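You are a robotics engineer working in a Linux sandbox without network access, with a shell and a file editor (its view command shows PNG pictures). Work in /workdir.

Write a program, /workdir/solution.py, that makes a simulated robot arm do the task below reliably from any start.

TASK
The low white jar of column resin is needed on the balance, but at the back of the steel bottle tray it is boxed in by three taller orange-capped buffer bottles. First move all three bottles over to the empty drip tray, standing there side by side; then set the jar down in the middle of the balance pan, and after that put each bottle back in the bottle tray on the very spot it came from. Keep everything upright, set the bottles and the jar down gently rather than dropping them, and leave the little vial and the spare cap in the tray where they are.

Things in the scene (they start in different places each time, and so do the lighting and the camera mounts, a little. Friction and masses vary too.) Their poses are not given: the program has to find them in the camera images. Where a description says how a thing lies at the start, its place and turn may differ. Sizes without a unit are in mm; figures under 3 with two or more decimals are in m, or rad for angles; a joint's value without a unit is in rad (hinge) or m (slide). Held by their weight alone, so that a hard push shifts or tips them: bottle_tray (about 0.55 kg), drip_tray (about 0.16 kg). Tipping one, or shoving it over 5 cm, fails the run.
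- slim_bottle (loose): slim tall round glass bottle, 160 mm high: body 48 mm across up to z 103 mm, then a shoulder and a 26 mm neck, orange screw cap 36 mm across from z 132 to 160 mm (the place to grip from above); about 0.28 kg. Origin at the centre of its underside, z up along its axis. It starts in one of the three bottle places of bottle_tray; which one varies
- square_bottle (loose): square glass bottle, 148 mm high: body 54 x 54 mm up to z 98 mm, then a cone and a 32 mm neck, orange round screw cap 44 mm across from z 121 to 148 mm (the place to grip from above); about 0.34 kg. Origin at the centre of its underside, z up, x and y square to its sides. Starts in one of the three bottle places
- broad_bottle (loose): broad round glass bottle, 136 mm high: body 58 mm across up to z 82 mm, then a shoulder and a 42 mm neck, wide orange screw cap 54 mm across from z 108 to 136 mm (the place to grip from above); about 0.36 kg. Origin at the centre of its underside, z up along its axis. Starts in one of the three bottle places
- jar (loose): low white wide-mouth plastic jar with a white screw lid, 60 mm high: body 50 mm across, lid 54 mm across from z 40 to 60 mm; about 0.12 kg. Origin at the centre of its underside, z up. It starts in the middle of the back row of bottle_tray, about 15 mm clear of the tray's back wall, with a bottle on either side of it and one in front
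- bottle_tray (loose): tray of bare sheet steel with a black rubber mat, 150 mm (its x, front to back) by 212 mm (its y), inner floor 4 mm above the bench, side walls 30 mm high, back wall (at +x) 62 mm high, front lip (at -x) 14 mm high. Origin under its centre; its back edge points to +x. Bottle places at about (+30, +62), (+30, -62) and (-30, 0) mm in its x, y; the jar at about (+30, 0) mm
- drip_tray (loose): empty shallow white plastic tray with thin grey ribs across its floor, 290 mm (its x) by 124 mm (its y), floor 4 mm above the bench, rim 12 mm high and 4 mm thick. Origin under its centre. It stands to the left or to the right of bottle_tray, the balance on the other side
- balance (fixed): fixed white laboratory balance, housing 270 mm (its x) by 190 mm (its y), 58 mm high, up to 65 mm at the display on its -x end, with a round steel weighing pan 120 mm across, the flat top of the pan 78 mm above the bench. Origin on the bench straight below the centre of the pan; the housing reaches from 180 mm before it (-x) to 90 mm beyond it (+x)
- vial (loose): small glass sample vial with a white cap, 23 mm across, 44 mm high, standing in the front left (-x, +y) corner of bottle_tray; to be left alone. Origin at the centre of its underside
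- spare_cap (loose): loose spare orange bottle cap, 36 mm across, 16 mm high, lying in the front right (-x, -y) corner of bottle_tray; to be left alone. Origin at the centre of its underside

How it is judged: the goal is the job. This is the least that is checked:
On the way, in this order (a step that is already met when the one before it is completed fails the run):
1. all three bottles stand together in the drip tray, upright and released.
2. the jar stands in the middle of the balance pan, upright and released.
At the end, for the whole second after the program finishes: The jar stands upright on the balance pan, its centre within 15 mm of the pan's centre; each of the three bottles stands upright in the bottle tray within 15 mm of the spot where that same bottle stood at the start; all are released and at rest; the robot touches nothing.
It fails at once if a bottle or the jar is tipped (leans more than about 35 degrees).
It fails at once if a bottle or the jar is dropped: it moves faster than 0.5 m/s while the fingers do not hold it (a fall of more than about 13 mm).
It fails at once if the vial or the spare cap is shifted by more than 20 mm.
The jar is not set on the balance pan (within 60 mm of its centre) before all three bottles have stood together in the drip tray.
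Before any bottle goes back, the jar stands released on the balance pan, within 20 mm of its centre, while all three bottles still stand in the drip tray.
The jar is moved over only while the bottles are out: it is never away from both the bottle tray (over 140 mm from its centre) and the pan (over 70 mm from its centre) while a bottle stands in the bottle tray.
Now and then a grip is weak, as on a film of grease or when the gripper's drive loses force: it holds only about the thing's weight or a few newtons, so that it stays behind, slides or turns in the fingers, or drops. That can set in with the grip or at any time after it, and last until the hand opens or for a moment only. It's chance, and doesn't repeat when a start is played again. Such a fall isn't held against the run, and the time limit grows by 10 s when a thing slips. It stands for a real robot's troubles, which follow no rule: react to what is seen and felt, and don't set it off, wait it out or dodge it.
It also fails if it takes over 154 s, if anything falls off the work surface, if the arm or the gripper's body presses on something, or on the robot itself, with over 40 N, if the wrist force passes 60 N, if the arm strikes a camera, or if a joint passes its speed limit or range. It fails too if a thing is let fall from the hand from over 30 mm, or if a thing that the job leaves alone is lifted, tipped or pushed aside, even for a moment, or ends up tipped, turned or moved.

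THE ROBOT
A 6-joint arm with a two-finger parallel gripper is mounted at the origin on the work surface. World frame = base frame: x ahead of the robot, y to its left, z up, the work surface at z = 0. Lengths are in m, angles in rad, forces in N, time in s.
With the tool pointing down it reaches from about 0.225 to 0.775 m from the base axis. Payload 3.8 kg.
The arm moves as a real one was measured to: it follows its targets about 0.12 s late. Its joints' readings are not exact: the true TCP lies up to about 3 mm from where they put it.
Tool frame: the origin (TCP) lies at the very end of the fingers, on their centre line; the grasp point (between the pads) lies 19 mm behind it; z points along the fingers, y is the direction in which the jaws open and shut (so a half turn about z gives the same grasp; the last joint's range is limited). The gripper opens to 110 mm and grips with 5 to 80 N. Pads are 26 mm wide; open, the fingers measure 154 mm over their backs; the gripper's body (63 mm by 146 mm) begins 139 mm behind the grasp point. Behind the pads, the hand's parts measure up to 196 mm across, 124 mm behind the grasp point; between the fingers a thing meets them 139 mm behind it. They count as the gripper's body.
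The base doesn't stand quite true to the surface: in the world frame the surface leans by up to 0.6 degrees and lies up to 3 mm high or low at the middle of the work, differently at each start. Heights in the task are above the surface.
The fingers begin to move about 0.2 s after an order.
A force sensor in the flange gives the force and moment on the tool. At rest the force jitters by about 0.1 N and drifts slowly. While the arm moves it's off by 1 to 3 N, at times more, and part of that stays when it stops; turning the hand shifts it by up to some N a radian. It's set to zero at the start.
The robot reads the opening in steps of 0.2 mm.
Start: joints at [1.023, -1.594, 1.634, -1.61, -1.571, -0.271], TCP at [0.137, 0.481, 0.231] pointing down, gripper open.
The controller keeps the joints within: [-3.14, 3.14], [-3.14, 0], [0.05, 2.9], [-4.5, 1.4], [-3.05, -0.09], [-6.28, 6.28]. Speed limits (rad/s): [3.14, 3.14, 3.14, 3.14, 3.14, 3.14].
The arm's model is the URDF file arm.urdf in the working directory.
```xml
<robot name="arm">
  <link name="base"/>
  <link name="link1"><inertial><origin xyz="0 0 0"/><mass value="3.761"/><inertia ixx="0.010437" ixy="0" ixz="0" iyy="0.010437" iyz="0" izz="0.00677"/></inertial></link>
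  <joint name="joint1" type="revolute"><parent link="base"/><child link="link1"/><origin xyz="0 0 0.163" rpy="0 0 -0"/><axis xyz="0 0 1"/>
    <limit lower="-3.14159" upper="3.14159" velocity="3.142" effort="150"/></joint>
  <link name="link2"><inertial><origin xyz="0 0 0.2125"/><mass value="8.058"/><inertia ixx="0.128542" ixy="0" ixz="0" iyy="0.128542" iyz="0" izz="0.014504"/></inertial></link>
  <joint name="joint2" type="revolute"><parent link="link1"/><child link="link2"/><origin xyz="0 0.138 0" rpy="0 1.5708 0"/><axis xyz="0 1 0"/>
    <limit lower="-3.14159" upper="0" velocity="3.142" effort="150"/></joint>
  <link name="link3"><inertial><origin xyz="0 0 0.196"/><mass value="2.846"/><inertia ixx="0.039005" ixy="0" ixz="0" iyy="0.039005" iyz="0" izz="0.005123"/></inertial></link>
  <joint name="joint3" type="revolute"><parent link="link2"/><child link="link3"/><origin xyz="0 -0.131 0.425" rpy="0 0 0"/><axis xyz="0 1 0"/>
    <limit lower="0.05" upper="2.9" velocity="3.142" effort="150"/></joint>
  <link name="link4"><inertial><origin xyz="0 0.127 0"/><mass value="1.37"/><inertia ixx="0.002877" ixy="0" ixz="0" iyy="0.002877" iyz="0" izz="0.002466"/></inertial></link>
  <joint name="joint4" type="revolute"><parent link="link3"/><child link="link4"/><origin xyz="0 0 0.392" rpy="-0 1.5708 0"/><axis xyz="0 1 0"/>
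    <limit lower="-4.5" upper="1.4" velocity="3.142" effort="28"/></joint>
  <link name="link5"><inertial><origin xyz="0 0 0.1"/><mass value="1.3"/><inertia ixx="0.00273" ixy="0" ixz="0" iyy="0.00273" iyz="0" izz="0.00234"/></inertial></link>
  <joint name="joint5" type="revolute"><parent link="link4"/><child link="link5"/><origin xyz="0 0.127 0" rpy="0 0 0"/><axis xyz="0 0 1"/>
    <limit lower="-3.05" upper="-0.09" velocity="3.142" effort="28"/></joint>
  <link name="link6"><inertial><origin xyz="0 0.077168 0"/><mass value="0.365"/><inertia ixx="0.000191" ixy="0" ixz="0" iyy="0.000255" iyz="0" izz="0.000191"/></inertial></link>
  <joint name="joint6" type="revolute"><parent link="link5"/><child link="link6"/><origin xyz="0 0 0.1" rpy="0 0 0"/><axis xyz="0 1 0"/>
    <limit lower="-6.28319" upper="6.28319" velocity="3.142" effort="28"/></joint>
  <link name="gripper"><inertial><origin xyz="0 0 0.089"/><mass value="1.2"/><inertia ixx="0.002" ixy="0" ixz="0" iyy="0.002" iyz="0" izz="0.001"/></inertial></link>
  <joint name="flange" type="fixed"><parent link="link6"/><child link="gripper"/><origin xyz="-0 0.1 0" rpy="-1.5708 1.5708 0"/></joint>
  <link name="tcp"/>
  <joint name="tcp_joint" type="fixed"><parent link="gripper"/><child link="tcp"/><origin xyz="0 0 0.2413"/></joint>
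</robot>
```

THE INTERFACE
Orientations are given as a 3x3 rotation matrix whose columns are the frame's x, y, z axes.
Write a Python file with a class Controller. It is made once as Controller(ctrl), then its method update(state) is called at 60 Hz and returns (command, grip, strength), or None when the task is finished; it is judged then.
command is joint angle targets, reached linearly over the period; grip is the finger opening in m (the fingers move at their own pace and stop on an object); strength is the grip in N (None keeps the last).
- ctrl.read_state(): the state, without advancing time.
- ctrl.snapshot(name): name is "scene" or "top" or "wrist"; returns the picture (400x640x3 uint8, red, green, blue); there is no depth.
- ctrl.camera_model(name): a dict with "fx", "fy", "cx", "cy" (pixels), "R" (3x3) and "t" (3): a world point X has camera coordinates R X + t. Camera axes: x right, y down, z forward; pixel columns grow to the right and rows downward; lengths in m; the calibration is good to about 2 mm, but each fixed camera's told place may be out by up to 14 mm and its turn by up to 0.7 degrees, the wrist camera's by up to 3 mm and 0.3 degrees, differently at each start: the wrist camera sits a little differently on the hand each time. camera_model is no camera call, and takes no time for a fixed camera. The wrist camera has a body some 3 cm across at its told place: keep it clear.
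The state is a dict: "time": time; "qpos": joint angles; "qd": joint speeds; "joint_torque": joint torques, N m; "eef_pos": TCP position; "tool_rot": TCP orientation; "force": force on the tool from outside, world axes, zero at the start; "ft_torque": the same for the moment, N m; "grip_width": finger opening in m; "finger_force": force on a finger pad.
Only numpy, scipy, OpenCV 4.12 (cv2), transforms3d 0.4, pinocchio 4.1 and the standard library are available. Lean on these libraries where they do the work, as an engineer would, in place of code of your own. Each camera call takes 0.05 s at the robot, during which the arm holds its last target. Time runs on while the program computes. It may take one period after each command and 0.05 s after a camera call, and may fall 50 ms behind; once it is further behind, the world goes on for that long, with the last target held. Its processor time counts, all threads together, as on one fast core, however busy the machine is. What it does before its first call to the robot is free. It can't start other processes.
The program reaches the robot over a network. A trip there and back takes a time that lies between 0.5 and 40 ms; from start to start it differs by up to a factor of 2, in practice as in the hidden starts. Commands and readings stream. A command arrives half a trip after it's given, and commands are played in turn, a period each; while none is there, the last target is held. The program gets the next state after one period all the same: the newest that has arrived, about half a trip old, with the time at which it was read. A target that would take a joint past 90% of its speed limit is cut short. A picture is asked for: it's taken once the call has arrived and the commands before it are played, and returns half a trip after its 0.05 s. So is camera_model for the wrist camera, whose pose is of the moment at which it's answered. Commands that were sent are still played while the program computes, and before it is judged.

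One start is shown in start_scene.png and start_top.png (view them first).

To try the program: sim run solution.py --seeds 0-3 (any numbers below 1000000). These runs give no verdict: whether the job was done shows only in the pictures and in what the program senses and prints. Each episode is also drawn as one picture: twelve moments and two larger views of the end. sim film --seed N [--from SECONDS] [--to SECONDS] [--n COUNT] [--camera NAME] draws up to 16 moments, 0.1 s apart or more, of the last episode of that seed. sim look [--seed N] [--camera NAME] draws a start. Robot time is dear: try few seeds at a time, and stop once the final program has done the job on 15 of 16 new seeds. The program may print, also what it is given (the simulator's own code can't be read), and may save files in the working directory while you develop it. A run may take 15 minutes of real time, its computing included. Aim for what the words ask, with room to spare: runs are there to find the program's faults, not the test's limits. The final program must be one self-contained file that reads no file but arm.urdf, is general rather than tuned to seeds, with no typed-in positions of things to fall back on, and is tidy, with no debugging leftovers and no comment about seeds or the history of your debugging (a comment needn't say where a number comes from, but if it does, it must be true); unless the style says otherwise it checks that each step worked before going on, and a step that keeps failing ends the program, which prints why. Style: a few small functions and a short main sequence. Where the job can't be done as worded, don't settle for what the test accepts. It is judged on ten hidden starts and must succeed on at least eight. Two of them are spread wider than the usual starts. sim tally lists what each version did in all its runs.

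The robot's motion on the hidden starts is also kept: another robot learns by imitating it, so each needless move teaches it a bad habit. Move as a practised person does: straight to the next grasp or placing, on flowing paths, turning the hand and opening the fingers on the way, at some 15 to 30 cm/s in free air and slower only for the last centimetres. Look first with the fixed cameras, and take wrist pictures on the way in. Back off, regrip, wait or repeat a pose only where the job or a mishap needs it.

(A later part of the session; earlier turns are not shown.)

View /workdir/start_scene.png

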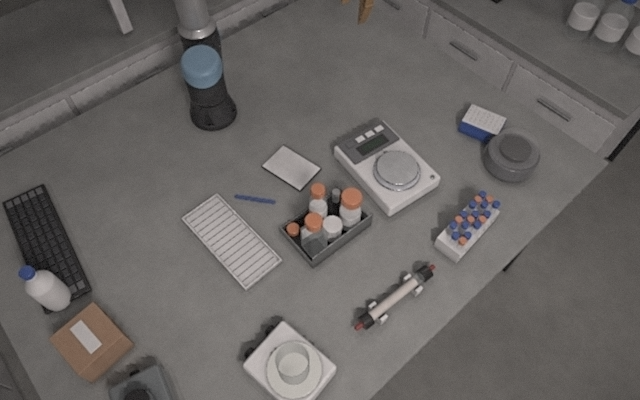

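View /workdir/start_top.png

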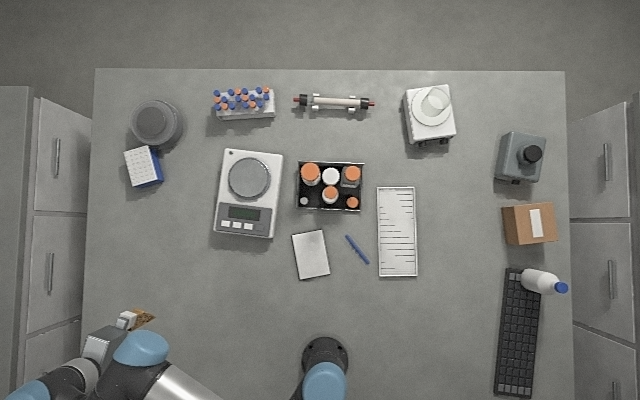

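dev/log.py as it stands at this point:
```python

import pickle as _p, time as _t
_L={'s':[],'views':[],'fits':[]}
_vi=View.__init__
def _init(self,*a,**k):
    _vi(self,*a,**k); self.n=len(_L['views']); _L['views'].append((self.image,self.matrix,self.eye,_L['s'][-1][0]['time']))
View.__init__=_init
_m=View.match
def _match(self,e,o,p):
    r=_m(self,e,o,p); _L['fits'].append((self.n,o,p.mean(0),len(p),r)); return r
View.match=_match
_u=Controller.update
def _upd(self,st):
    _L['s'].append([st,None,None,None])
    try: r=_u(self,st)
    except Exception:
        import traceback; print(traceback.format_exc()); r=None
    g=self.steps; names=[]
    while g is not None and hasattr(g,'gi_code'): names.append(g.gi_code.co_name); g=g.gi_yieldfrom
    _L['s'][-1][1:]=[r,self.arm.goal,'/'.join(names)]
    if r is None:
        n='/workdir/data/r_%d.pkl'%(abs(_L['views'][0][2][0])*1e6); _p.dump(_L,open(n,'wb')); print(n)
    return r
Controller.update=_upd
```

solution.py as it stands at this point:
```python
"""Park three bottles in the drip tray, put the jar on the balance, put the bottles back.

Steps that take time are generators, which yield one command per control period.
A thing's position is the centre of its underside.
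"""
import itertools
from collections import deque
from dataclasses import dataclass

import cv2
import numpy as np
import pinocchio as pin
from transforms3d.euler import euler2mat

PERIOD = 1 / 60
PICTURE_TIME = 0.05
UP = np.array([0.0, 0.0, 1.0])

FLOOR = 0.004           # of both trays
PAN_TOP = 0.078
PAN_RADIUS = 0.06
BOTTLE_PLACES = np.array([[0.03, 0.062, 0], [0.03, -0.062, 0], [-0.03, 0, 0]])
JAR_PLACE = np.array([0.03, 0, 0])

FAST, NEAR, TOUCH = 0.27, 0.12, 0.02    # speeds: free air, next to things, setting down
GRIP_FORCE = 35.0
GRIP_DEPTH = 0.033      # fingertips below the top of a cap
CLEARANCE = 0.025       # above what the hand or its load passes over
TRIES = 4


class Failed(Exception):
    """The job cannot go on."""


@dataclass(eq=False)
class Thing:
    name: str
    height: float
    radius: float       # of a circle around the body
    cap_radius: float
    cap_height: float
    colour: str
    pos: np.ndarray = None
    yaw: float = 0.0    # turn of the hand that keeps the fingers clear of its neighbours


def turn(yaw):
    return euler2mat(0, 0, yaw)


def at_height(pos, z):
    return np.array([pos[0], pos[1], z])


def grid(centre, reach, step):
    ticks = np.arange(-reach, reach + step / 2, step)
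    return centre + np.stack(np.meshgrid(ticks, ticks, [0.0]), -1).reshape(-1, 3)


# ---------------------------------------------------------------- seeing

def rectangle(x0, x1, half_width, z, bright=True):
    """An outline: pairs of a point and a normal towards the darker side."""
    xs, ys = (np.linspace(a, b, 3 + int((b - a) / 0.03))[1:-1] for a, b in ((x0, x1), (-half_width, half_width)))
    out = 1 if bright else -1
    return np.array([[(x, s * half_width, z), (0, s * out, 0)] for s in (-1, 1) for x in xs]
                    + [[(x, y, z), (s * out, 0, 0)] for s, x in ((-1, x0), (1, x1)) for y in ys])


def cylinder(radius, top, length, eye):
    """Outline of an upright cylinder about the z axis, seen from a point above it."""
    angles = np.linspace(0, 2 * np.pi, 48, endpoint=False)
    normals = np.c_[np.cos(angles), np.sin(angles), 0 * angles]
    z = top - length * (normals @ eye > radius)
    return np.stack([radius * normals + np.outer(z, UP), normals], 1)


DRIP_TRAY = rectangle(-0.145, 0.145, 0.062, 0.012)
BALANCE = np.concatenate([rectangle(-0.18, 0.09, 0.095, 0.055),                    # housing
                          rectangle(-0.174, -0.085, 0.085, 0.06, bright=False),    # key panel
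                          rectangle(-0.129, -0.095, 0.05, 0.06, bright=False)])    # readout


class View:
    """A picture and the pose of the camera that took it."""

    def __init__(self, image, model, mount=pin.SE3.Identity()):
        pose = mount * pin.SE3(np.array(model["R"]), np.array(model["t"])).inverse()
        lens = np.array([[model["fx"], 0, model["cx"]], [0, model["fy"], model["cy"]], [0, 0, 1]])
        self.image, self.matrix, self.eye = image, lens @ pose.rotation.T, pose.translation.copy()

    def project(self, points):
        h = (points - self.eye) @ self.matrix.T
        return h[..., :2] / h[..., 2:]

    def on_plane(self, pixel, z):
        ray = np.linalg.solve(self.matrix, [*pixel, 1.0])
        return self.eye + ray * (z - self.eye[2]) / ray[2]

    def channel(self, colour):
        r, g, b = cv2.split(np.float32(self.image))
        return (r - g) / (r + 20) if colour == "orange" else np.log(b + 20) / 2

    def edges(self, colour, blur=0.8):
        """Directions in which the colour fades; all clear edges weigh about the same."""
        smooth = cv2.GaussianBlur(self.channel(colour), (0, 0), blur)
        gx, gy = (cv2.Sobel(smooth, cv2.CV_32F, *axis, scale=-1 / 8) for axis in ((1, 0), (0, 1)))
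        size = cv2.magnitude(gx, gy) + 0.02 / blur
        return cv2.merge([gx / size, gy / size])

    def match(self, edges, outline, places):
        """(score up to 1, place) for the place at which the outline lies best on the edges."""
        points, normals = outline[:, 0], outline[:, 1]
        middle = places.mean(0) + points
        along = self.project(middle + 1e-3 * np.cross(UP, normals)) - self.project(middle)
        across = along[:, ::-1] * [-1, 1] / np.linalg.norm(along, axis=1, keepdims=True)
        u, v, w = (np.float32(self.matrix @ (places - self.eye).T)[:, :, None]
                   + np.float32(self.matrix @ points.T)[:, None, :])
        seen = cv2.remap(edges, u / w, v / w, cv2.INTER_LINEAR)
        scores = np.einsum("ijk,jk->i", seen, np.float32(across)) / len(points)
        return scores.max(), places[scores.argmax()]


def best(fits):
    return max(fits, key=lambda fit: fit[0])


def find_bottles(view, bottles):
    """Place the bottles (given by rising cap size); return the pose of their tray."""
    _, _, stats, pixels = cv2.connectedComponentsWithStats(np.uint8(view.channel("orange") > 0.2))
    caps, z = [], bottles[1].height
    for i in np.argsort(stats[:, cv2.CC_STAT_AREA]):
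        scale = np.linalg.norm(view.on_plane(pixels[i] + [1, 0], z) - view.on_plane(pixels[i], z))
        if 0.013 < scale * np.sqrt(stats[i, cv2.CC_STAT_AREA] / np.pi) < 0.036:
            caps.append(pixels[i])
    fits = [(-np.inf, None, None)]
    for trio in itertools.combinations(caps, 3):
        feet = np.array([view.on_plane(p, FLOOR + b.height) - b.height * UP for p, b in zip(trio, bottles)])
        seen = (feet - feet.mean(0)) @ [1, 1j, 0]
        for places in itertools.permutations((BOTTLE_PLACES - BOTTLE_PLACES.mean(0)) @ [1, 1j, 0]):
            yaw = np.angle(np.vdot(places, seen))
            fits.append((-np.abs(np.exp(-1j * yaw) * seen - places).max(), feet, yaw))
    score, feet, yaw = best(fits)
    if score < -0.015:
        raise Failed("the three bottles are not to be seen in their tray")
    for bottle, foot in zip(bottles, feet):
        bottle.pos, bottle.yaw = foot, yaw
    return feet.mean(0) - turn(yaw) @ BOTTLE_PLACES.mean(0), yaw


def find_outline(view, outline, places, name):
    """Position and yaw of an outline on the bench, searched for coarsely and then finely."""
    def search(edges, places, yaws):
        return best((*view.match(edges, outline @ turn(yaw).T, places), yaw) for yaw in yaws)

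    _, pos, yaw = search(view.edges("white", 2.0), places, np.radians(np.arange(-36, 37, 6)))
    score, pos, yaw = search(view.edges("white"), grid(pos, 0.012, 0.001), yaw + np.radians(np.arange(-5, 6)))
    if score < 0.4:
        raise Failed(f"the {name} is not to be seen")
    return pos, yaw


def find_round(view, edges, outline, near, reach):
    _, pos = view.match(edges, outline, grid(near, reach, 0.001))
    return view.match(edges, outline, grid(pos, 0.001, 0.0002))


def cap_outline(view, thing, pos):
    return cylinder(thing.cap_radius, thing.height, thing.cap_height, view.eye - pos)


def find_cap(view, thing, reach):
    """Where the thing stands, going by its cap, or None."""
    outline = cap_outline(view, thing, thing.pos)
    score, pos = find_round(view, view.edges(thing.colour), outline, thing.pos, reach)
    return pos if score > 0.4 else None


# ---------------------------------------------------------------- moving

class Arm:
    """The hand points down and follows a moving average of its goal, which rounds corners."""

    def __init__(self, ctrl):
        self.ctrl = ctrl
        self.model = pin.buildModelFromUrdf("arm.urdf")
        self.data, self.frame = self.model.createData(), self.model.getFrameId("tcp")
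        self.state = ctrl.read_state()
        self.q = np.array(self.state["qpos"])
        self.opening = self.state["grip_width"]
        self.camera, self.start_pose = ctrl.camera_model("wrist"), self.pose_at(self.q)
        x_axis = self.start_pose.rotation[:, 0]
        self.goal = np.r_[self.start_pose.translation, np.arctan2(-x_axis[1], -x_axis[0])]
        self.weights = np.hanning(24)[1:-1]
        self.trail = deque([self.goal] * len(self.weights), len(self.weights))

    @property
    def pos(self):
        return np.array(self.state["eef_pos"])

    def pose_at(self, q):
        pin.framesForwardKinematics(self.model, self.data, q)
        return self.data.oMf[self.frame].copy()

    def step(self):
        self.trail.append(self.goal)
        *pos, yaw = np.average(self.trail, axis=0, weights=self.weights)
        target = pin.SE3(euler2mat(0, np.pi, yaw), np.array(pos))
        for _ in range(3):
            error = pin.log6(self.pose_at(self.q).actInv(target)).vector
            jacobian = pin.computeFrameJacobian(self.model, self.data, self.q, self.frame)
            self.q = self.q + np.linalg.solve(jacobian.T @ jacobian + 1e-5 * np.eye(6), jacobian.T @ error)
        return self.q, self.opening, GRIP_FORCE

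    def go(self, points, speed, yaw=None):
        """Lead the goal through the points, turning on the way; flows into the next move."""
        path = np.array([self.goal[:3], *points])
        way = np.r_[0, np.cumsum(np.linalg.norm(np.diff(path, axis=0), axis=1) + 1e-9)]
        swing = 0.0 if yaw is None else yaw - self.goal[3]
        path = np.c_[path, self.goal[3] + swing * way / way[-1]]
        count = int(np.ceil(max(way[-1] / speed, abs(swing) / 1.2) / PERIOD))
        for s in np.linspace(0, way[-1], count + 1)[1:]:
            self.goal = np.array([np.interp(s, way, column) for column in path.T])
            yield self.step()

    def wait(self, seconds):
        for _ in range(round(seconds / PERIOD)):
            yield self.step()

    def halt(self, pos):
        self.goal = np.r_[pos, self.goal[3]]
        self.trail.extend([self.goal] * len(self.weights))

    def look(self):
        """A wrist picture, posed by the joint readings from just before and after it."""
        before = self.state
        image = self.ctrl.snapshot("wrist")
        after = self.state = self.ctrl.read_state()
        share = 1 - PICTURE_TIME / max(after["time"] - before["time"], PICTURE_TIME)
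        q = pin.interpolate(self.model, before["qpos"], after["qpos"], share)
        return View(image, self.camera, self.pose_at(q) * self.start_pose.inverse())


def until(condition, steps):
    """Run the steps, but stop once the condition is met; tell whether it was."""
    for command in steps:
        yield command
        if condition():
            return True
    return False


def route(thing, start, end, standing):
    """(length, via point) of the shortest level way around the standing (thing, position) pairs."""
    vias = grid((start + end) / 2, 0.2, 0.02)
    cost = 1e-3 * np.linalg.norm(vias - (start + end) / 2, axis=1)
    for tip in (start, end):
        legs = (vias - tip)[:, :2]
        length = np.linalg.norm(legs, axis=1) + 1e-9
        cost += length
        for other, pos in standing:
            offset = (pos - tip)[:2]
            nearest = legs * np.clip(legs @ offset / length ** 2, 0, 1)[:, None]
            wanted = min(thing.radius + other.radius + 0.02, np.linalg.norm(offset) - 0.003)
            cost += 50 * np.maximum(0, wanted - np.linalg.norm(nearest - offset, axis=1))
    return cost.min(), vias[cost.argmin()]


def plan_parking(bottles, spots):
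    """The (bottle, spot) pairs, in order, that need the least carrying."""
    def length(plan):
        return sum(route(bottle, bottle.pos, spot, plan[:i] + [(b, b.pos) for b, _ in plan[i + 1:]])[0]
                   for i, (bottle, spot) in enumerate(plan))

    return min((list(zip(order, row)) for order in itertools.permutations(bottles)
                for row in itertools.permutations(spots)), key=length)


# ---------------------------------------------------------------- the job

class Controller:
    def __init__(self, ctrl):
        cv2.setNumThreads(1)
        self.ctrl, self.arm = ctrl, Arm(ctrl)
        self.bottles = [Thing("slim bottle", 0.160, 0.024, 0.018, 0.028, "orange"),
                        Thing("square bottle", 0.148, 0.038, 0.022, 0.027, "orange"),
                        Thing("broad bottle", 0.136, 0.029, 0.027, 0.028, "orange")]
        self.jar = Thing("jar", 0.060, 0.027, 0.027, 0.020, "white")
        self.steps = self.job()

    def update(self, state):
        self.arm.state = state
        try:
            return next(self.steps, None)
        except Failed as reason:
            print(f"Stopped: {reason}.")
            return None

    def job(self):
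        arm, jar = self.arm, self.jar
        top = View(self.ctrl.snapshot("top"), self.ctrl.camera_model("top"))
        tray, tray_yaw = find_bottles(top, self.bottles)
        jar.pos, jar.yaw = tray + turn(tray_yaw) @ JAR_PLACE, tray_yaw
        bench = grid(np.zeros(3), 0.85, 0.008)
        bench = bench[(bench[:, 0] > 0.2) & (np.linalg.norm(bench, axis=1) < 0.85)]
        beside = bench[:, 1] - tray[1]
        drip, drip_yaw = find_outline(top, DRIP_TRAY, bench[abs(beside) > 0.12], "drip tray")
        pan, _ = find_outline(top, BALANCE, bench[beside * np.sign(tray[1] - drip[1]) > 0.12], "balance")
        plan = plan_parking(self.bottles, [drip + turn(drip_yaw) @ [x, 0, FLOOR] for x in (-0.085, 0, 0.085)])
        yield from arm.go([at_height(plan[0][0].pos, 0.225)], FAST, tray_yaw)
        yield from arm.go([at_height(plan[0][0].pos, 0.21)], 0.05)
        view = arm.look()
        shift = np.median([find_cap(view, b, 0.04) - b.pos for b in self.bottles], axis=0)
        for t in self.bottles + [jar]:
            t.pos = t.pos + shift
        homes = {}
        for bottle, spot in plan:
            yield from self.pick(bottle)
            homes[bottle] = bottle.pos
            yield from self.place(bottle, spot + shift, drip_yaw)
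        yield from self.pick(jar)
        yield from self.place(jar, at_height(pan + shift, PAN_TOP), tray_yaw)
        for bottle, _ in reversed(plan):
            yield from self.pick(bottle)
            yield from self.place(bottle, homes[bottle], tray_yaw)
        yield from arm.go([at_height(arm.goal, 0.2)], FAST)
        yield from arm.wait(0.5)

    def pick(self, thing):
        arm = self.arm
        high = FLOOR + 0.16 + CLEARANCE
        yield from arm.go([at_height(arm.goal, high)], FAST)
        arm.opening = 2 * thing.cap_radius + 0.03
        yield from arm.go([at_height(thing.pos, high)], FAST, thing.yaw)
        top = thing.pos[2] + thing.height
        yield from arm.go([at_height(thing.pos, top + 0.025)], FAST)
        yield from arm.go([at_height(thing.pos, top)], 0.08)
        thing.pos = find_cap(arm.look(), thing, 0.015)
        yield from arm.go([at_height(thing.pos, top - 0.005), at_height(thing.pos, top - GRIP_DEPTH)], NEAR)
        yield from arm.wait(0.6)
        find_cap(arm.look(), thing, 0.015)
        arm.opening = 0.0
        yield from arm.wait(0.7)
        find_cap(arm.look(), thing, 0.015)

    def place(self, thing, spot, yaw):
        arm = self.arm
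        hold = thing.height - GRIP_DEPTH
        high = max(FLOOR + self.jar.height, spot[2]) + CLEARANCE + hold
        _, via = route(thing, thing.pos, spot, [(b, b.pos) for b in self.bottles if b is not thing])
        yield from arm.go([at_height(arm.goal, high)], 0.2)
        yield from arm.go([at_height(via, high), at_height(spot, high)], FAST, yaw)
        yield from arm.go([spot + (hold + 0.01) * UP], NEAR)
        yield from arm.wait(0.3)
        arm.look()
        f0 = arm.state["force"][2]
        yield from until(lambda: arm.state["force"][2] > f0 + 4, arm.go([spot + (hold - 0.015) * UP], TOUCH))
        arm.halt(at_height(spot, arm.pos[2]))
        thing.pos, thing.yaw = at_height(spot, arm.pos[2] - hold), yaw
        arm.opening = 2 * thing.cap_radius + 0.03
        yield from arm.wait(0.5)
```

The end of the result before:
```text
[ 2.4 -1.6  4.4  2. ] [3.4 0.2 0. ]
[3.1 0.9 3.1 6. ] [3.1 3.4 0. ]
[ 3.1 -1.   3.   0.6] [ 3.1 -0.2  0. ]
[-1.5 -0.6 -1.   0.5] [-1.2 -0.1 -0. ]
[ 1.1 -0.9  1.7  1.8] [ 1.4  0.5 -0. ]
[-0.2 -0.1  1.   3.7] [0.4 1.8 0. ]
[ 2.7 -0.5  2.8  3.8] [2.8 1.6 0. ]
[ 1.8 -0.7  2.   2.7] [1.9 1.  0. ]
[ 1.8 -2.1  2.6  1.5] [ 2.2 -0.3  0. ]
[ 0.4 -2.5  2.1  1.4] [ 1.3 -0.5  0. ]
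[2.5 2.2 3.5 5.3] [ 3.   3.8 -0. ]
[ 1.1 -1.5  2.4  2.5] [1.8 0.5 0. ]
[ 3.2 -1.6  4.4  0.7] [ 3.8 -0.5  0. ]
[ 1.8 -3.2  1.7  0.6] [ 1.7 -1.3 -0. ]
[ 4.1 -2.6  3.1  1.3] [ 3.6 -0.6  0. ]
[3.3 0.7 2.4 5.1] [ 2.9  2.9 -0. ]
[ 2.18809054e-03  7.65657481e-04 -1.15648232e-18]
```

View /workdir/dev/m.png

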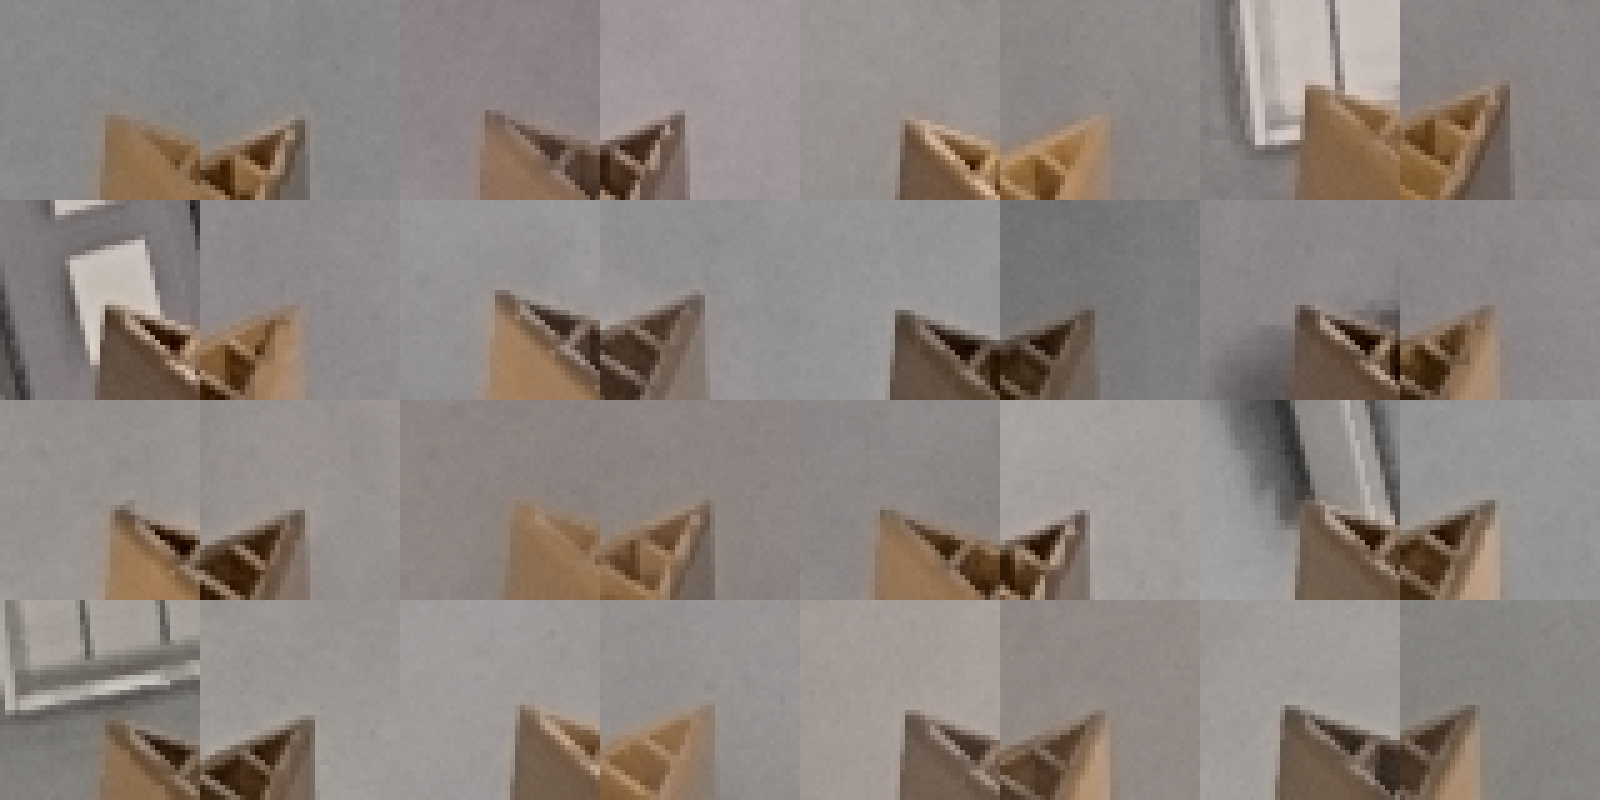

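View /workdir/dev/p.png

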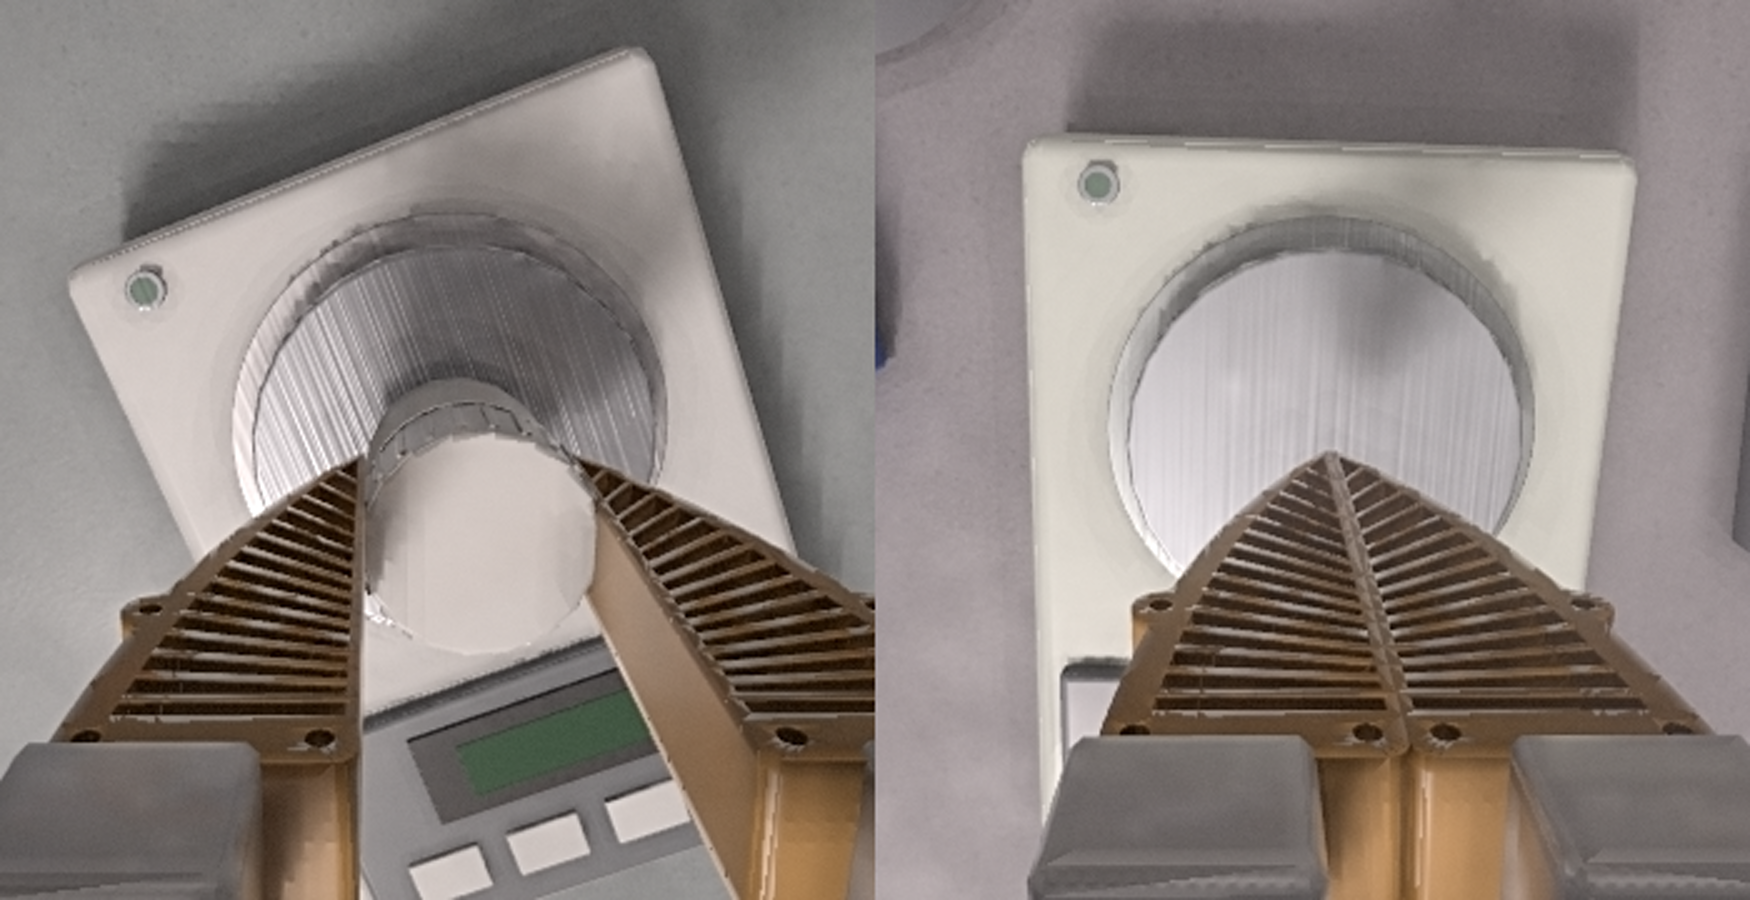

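```bash
cd /workdir; python3 - <<'E'
s=open('solution.py').read()
a=s.index('def find_outline'); b=s.index('# ---------------------------------------------------------------- moving')
s=s[:a]+'''def fit_outline(view, outline, places, yaws, blur=0.8):
    edges = view.edges("white", blur)
    return best((*view.match(edges, outline @ turn(yaw).T, places), yaw) for yaw in yaws)


def find_outline(view, outline, places, name):
    """Position and yaw of an outline on the bench, searched for coarsely and then finely."""
    _, pos, yaw = fit_outline(view, outline, places, np.radians(np.arange(-48, 49, 6)), blur=2.0)
    score, pos, yaw = fit_outline(view, outline, grid(pos, 0.012, 0.001), yaw + np.radians(np.arange(-5, 6)))
    if score < SEEN:
        raise Failed(f"the {name} is not to be seen")
    return pos, yaw


def find_pan(view, pan, yaw):
    """The centre of the pan from close by, where the fingers and the jar hide part of it."""
    foot = at_height(pan, 0)
    outline = np.concatenate([BALANCE, cylinder(PAN_RADIUS, PAN_TOP, 0, view.eye - foot)])
    score, foot, _ = fit_outline(view, outline, grid(foot, 0.024, 0.001), yaw + np.radians(np.arange(-2, 3)), 1.2)
    return at_height(foot, PAN_TOP) if score > SEEN / 2 else pan


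def match_cap(view, thing, places):
    outline = cylinder(thing.cap_radius, thing.height, thing.cap_side, view.eye - places.mean(0))
    return view.match(view.edges(thing.colour), outline, places)


def find_thing(view, thing, reach, levels=None):
    """Where the thing stands upright, going by its cap, or None."""
    _, pos = best(match_cap(view, thing, grid(at_height(thing.pos, z), reach, 0.0012))
                  for z in levels or [thing.pos[2]])
    score, pos = match_cap(view, thing, grid(pos, 0.001, 0.0002))
    return pos if score > SEEN else None


def find_hang(view, thing):
    """How far the underside of the held thing is below the fingertips; it may have slid."""
    gripped = thing.height - GRIP_DEPTH
    score, pos = match_cap(view, thing, view.tcp - np.outer(gripped + np.arange(0, GRIP_DEPTH, 0.001), UP))
    return view.tcp[2] - pos[2] if score > SEEN / 2 else gripped


def find_camera_error(view, pose, opening):
    """How far the fingertips appear shifted from their true place along the line of the jaws."""
    x_axis, y_axis, _ = pose.rotation.T
    tips = np.array([[x * x_axis + side * opening / 2 * y_axis, -side * y_axis]
                     for side in (-1, 1) for x in np.linspace(-0.008, 0.008, 12)])
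    shifts = np.outer(np.linspace(-0.005, 0.005, 51), y_axis)
    score, pos = view.match(view.edges("orange", 2.0), tips, pose.translation + shifts)
    return pos - pose.translation if score > SEEN else np.zeros(3)


'''+s[b:]
s=s.replace("TRIES = 4\n","SEEN = 0.35             # least score of an outline in full view\nTRIES = 4\n")
s=s.replace("    cap_height: float\n","    cap_side: float     # height of the cap's side that has the same colour as its top\n")
s=s.replace("PAN_TOP = 0.078\n","HOUSING_TOP = 0.058\nPAN_TOP = 0.078\n")
s=s.replace("FAST, NEAR, TOUCH = 0.27, 0.12, 0.02    # speeds: free air, next to things, setting down",
"FAST, NEAR, SLOW, TOUCH = 0.27, 0.16, 0.07, 0.02    # free air, next to things, taking a picture, setting down")
s=s.replace('''clear of its neighbours
''','''clear of its neighbours
    lost: bool = False  # slipped out of the hand, so that pos is only a guess

    @property
    def top(self):
        return self.pos + self.height * UP
''')
s=s.replace('''def grid(''','''def apart(a, b):
    return np.hypot(a[0] - b[0], a[1] - b[1])


def grid(''')
s=s.replace('''mount=pin.SE3.Identity()):
        pose = mount *''','''moved=pin.SE3.Identity(), tcp=None):
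        self.tcp, self.edges = tcp, functools.cache(self.edges)
        pose = moved *''').replace("import itertools","import functools\nimport itertools")
s=s.replace('''        self.camera, self.start_pose = ctrl.camera_model("wrist"), self.pose_at(self.q)
        x_axis = self.start_pose.rotation[:, 0]
        self.goal = np.r_[self.start_pose.translation, np.arctan2(-x_axis[1], -x_axis[0])]
''','''        self.camera, pose = ctrl.camera_model("wrist"), self.pose_at(self.q)
        error = find_camera_error(View(ctrl.snapshot("wrist"), self.camera), pose, self.opening)
        self.to_hand = pin.SE3(pose.rotation, pose.translation + error).inverse()
        self.goal = np.r_[pose.translation, np.arctan2(-pose.rotation[1, 0], -pose.rotation[0, 0])]
''')
s=s.replace('''        q = pin.interpolate(self.model, before["qpos"], after["qpos"], share)
        return View(image, self.camera, self.pose_at(q) * self.start_pose.inverse())
''','''        pose = self.pose_at(pin.interpolate(self.model, before["qpos"], after["qpos"], share))
        return View(image, self.camera, pose * self.to_hand, pose.translation.copy())

    def has(self, thing):
        return abs(self.state["grip_width"] - 2 * thing.cap_radius) < 0.009

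    def grips(self, thing):
        return self.has(thing) and self.state["finger_force"] > GRIP_FORCE / 2

    def close_on(self, thing):
        """Shut the fingers, slowly at the end so as not to knock the thing; tell whether they hold it."""
        for self.opening in 2 * thing.cap_radius + np.linspace(0.016, -0.004, 12):
            yield self.step()
        self.opening = 0.0
        return (yield from until(lambda: self.grips(thing), self.wait(0.6)))

    def release(self, thing):
        self.opening = 2 * (thing.cap_radius + FINGER_GAP)
        if not (yield from until(lambda: self.state["grip_width"] > self.opening - FINGER_GAP, self.wait(2.0))):
            raise Failed(f"the fingers do not let go of the {thing.name}")

    def lower(self, contact):
        """Go down until the load stands, which is expected with the fingertips at the given point."""
        def touched():
            limit = 5.0 if self.pos[2] < contact[2] + 0.008 else 10.0
            return self.state["force"][2] - np.median(self.loads) > limit

        steps = itertools.chain(self.go([contact + 0.008 * UP], NEAR), self.go([contact - 0.016 * UP], TOUCH))
        yield from until(touched, steps)
        self.halt(at_height(contact, self.pos[2]))
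''')
s=s.replace("        self.trail.append(self.goal)\n","        self.trail.append(self.goal)\n        self.loads.append(self.state[\"force\"][2])\n")
s=s.replace("len(self.weights), len(self.weights))\n","len(self.weights), len(self.weights))\n        self.loads = deque(maxlen=60)\n")
s=s.replace("CLEARANCE = 0.025 ","FINGER_GAP = 0.015      # between an open finger and the cap\nCLEARANCE = 0.025 ")
s=s.replace('0.027, 0.020, "white")\n','0.027, 0.0, "white")\n        self.things = [*self.bottles, self.jar]\n')
s=s.replace('''def route(''','''def arc_over(start, end, things):
    """Way for the empty hand: like a string drawn taut over the things that it passes."""
    line = np.linspace(start, end, 20)
    z = np.array([max([PAN_TOP] + [t.top[2] for t in things if apart(t.pos, p) < 0.12]) for p in line])
    z[0] = max(z[0], start[2] - CLEARANCE)
    for _ in range(200):
        z[1:-1] = np.maximum(z[1:-1], (z[:-2] + z[2:]) / 2)
    return np.c_[line[:, :2], z + CLEARANCE]


def route(''')
s=s[:s.index('    def job(self)')]+'''    def job(self):
        self.survey()
        tray_yaw, homes = self.jar.yaw, {}
        plan = plan_parking(self.bottles, self.spots)
        yield from self.line_up(plan[0][0])
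        for bottle, spot in plan:
            homes[bottle] = yield from self.transfer(bottle, spot, self.drip_yaw)
        yield from self.transfer(self.jar, self.pan, tray_yaw)
        for bottle, _ in reversed(plan):
            yield from self.transfer(bottle, homes[bottle], tray_yaw)
        yield from self.arm.go([bottle.top + 2 * CLEARANCE * UP], FAST)
        yield from self.arm.wait(0.5)

    def survey(self):
        """Find everything with the top camera."""
        top = View(self.ctrl.snapshot("top"), self.ctrl.camera_model("top"))
        tray, yaw = find_bottles(top, self.bottles)
        self.jar.pos, self.jar.yaw = tray + turn(yaw) @ JAR_PLACE, yaw
        bench = grid(np.zeros(3), 0.85, 0.008)
        bench = bench[(bench[:, 0] > 0.15) & (np.linalg.norm(bench, axis=1) < 0.85)]
        beside = bench[:, 1] - tray[1]
        drip, self.drip_yaw = find_outline(top, DRIP_TRAY, bench[abs(beside) > 0.12], "drip tray")
        other_side = bench[beside * np.sign(tray[1] - drip[1]) > 0.12]
        balance, self.balance_yaw = find_outline(top, BALANCE, other_side, "balance")
        self.pan = at_height(balance, PAN_TOP)
        self.spots = [drip + turn(self.drip_yaw) @ [x, 0, FLOOR] for x in (-0.085, 0, 0.085)]

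    def line_up(self, first):
        """On the way to the first bottle, take the top camera's error out of all that it found."""
        above = at_height(first.pos, self.arm.goal[2])
        yield from self.arm.go([above], FAST, first.yaw)
        yield from self.arm.go([above - 0.02 * UP], SLOW)
        view = self.arm.look()
        shifts = [pos - b.pos for b in self.bottles if (pos := find_thing(view, b, 0.04)) is not None]
        if not shifts:
            raise Failed("the wrist camera sees no bottle where the top camera did")
        for pos in [t.pos for t in self.things] + self.spots + [self.pan]:
            pos += np.median(shifts, axis=0)

    def transfer(self, thing, spot, yaw):
        """Move the thing to the spot, gripping it anew after a slip; return where it came from."""
        origin = None
        for _ in range(TRIES):
            yield from self.reach(thing)
            origin = thing.pos if origin is None else origin
            if (yield from self.lift(thing, spot)) and (yield from self.place(thing, spot, yaw)):
                return origin
        raise Failed(f"the {thing.name} is not in its place after {TRIES} tries")

    def reach(self, thing):
        """Bring the open fingers around the cap, aiming by a picture taken on the way in."""
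        arm = self.arm
        way = arc_over(arm.goal[:3], thing.pos, self.things)
        yield from arm.go(way[:1], FAST)
        arm.opening = 2 * (thing.cap_radius + FINGER_GAP)
        yield from arm.go(way[1:], FAST, thing.yaw)
        if thing.lost:
            yield from self.search(thing)
        yield from arm.go([thing.top + 0.02 * UP], NEAR)
        yield from arm.go([thing.top + 0.003 * UP], SLOW)
        pos = find_thing(arm.look(), thing, 0.02)
        if pos is None:
            raise Failed(f"the {thing.name} does not stand where it should")
        thing.pos = pos
        yield from arm.go([thing.top, thing.top - GRIP_DEPTH * UP], 0.1)
        yield from arm.wait(0.15)

    def search(self, thing):
        """Find a thing that has slipped out of the hand, and go above it."""
        arm = self.arm
        yield from arm.wait(0.4)
        pos = find_thing(arm.look(), thing, 0.09, [FLOOR / 2, HOUSING_TOP, PAN_TOP])
        if pos is None:
            raise Failed(f"the {thing.name} slipped out of the hand and does not stand upright nearby")
        thing.pos, thing.lost = pos, False
        yield from arm.go(arc_over(arm.goal[:3], pos, self.things), FAST)

    def lift(self, thing, spot):
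        """Grip the thing and raise it high enough for the way to the spot; put it back if the grip gives."""
        arm = self.arm
        for _ in range(TRIES):
            if (yield from arm.close_on(thing)):
                break
            print(f"No firm grip on the {thing.name}.")
            yield from arm.release(thing)
        else:
            raise Failed(f"the fingers get no hold of the {thing.name}")
        grasp = arm.goal[:3]
        level = max(FLOOR + self.jar.height, spot[2] + 0.015, thing.pos[2]) + CLEARANCE
        if not (yield from until(lambda: not arm.grips(thing), arm.go([grasp + (level - thing.pos[2]) * UP], NEAR))):
            return True
        print(f"The grip on the {thing.name} gave way in lifting.")
        yield from self.put_down(thing, grasp)
        return False

    def place(self, thing, spot, yaw):
        """Carry the held thing to the spot and set it down; tell whether it then stands there."""
        arm = self.arm
        _, via = route(thing, thing.pos, spot, [(b, b.pos) for b in self.bottles if b is not thing])
        above = at_height(spot, arm.goal[2])
        steps = itertools.chain(arm.go([at_height(via, above[2]), above], FAST, yaw), arm.go([above - 0.015 * UP], SLOW))
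        if (yield from until(lambda: not arm.has(thing), steps)):
            yield from self.put_down(thing, None)
            return False
        view = arm.look()
        if thing is self.jar:
            spot = find_pan(view, spot, self.balance_yaw)
        thing.pos, thing.yaw = spot, yaw
        yield from self.put_down(thing, spot + find_hang(view, thing) * UP)
        pos = find_thing(arm.look(), thing, 0.02)
        return not thing.lost

    def put_down(self, thing, contact):
        arm = self.arm
        if not arm.has(thing) or (yield from until(lambda: not arm.has(thing), arm.lower(contact))):
            print(f"The {thing.name} slipped out of the hand.")
            thing.pos, thing.lost = at_height(arm.pos, thing.pos[2]), True
            arm.goal = np.r_[arm.goal[:2], arm.pos[2] + 0.01, arm.goal[3]]
        yield from arm.release(thing)
'''
open('solution.py','w').write(s)
E
cat > dev/show.py <<'E'
import sys,pickle,cv2,numpy as np
L=pickle.load(open(sys.argv[1],'rb')); T=[]
lo,hi=(float(sys.argv[2]),float(sys.argv[3])) if len(sys.argv)>2 else (0,999)
for n,(im,M,eye,t) in enumerate(L['views']):
    if n==1 or not lo<=t<=hi: continue
    im=im[:,:,::-1].copy(); F=[f for f in L['fits'] if f[0]==n]
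    pan=[f for f in F if len(f[1])>60]; F=[f for f in F if len(f[1])<=60]+sorted(pan,key=lambda f:f[4][0])[-1:]
    for m,o,c,N,(s,p) in F:
        if N!=121: c0=c
        if N<=121 or len(o)>60:
            print(n,round(t,2),{121:'cap',51:'tips',33:'hang'}.get(N,'pan'),round(s,2),(p*1e3).round(1),((p-c0)*1e3-[0,0,16*(N==33)]).round(1))
            h=(o[:,0]+p-eye)@M.T
            for u in h[:,:2]/h[:,2:]: cv2.circle(im,tuple(np.int32(u.round())),1,(255,0,0),-1)
    cv2.putText(im,'%d %.1f'%(n,t),(5,20),0,.7,(0,255,255),2); T.append(cv2.resize(im,None,fx=.75,fy=.75,interpolation=cv2.INTER_AREA))
T=T[:24]
while len(T)%4: T.append(T[0]*0)
cv2.imwrite('dev/m.png',np.vstack([np.hstack(T[i:i+4]) for i in range(0,len(T),4)]))
E
python3 - <<'E'
s=open('/workdir/dev/log.py').read()
s=s.replace("_L['s'][-1][0]['time']","_L['s'][-1][0]['time'] if _L['s'] else 0").replace("_L['views'][0][2][0]","_L['views'][1][2][0]")
s+='''
import builtins as _b
def print(*a): _b.print('[%.2f]'%_L['s'][-1][0]['time'],*a)
'''
open('/workdir/dev/log.py','w').write(s)
E
cat solution.py dev/log.py > dev/run.py; sim run dev/run.py --seeds 1-4
```

```text
seed 1: ran (53.59 s, 0.21 s of it while the program computed)
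  peaks (forces smoothed over 0.04 s; joint_speed as a share of its limit): {'wrist_N': 12.92, 'joint_speed': 0.2}
  printed:
    [52.21] /workdir/data/r_414379.pkl
seed 2: ran (45.9 s, 0.23 s of it while the program computed)
  peaks (forces smoothed over 0.04 s; joint_speed as a share of its limit): {'wrist_N': 15.39, 'joint_speed': 0.22}
  printed:
    [44.52] /workdir/data/r_420815.pkl
seed 3: ran (57.08 s, 0.27 s of it while the program computed)
  peaks (forces smoothed over 0.04 s; joint_speed as a share of its limit): {'wrist_N': 12.85, 'joint_speed': 0.22}
  printed:
    [55.64] /workdir/data/r_423077.pkl
seed 4: ran (50.04 s, 0.23 s of it while the program computed)
  peaks (forces smoothed over 0.04 s; joint_speed as a share of its limit): {'wrist_N': 11.01, 'joint_speed': 0.32}
  printed:
    [48.67] /workdir/data/r_414213.pkl
seed 1 drawn, picture: /workdir/pics/film_22_1.png
seed 2 drawn, picture: /workdir/pics/film_22_2.png
seed 3 drawn, picture: /workdir/pics/film_22_3.png
seed 4 drawn, picture: /workdir/pics/film_22_4.png
4 run
```

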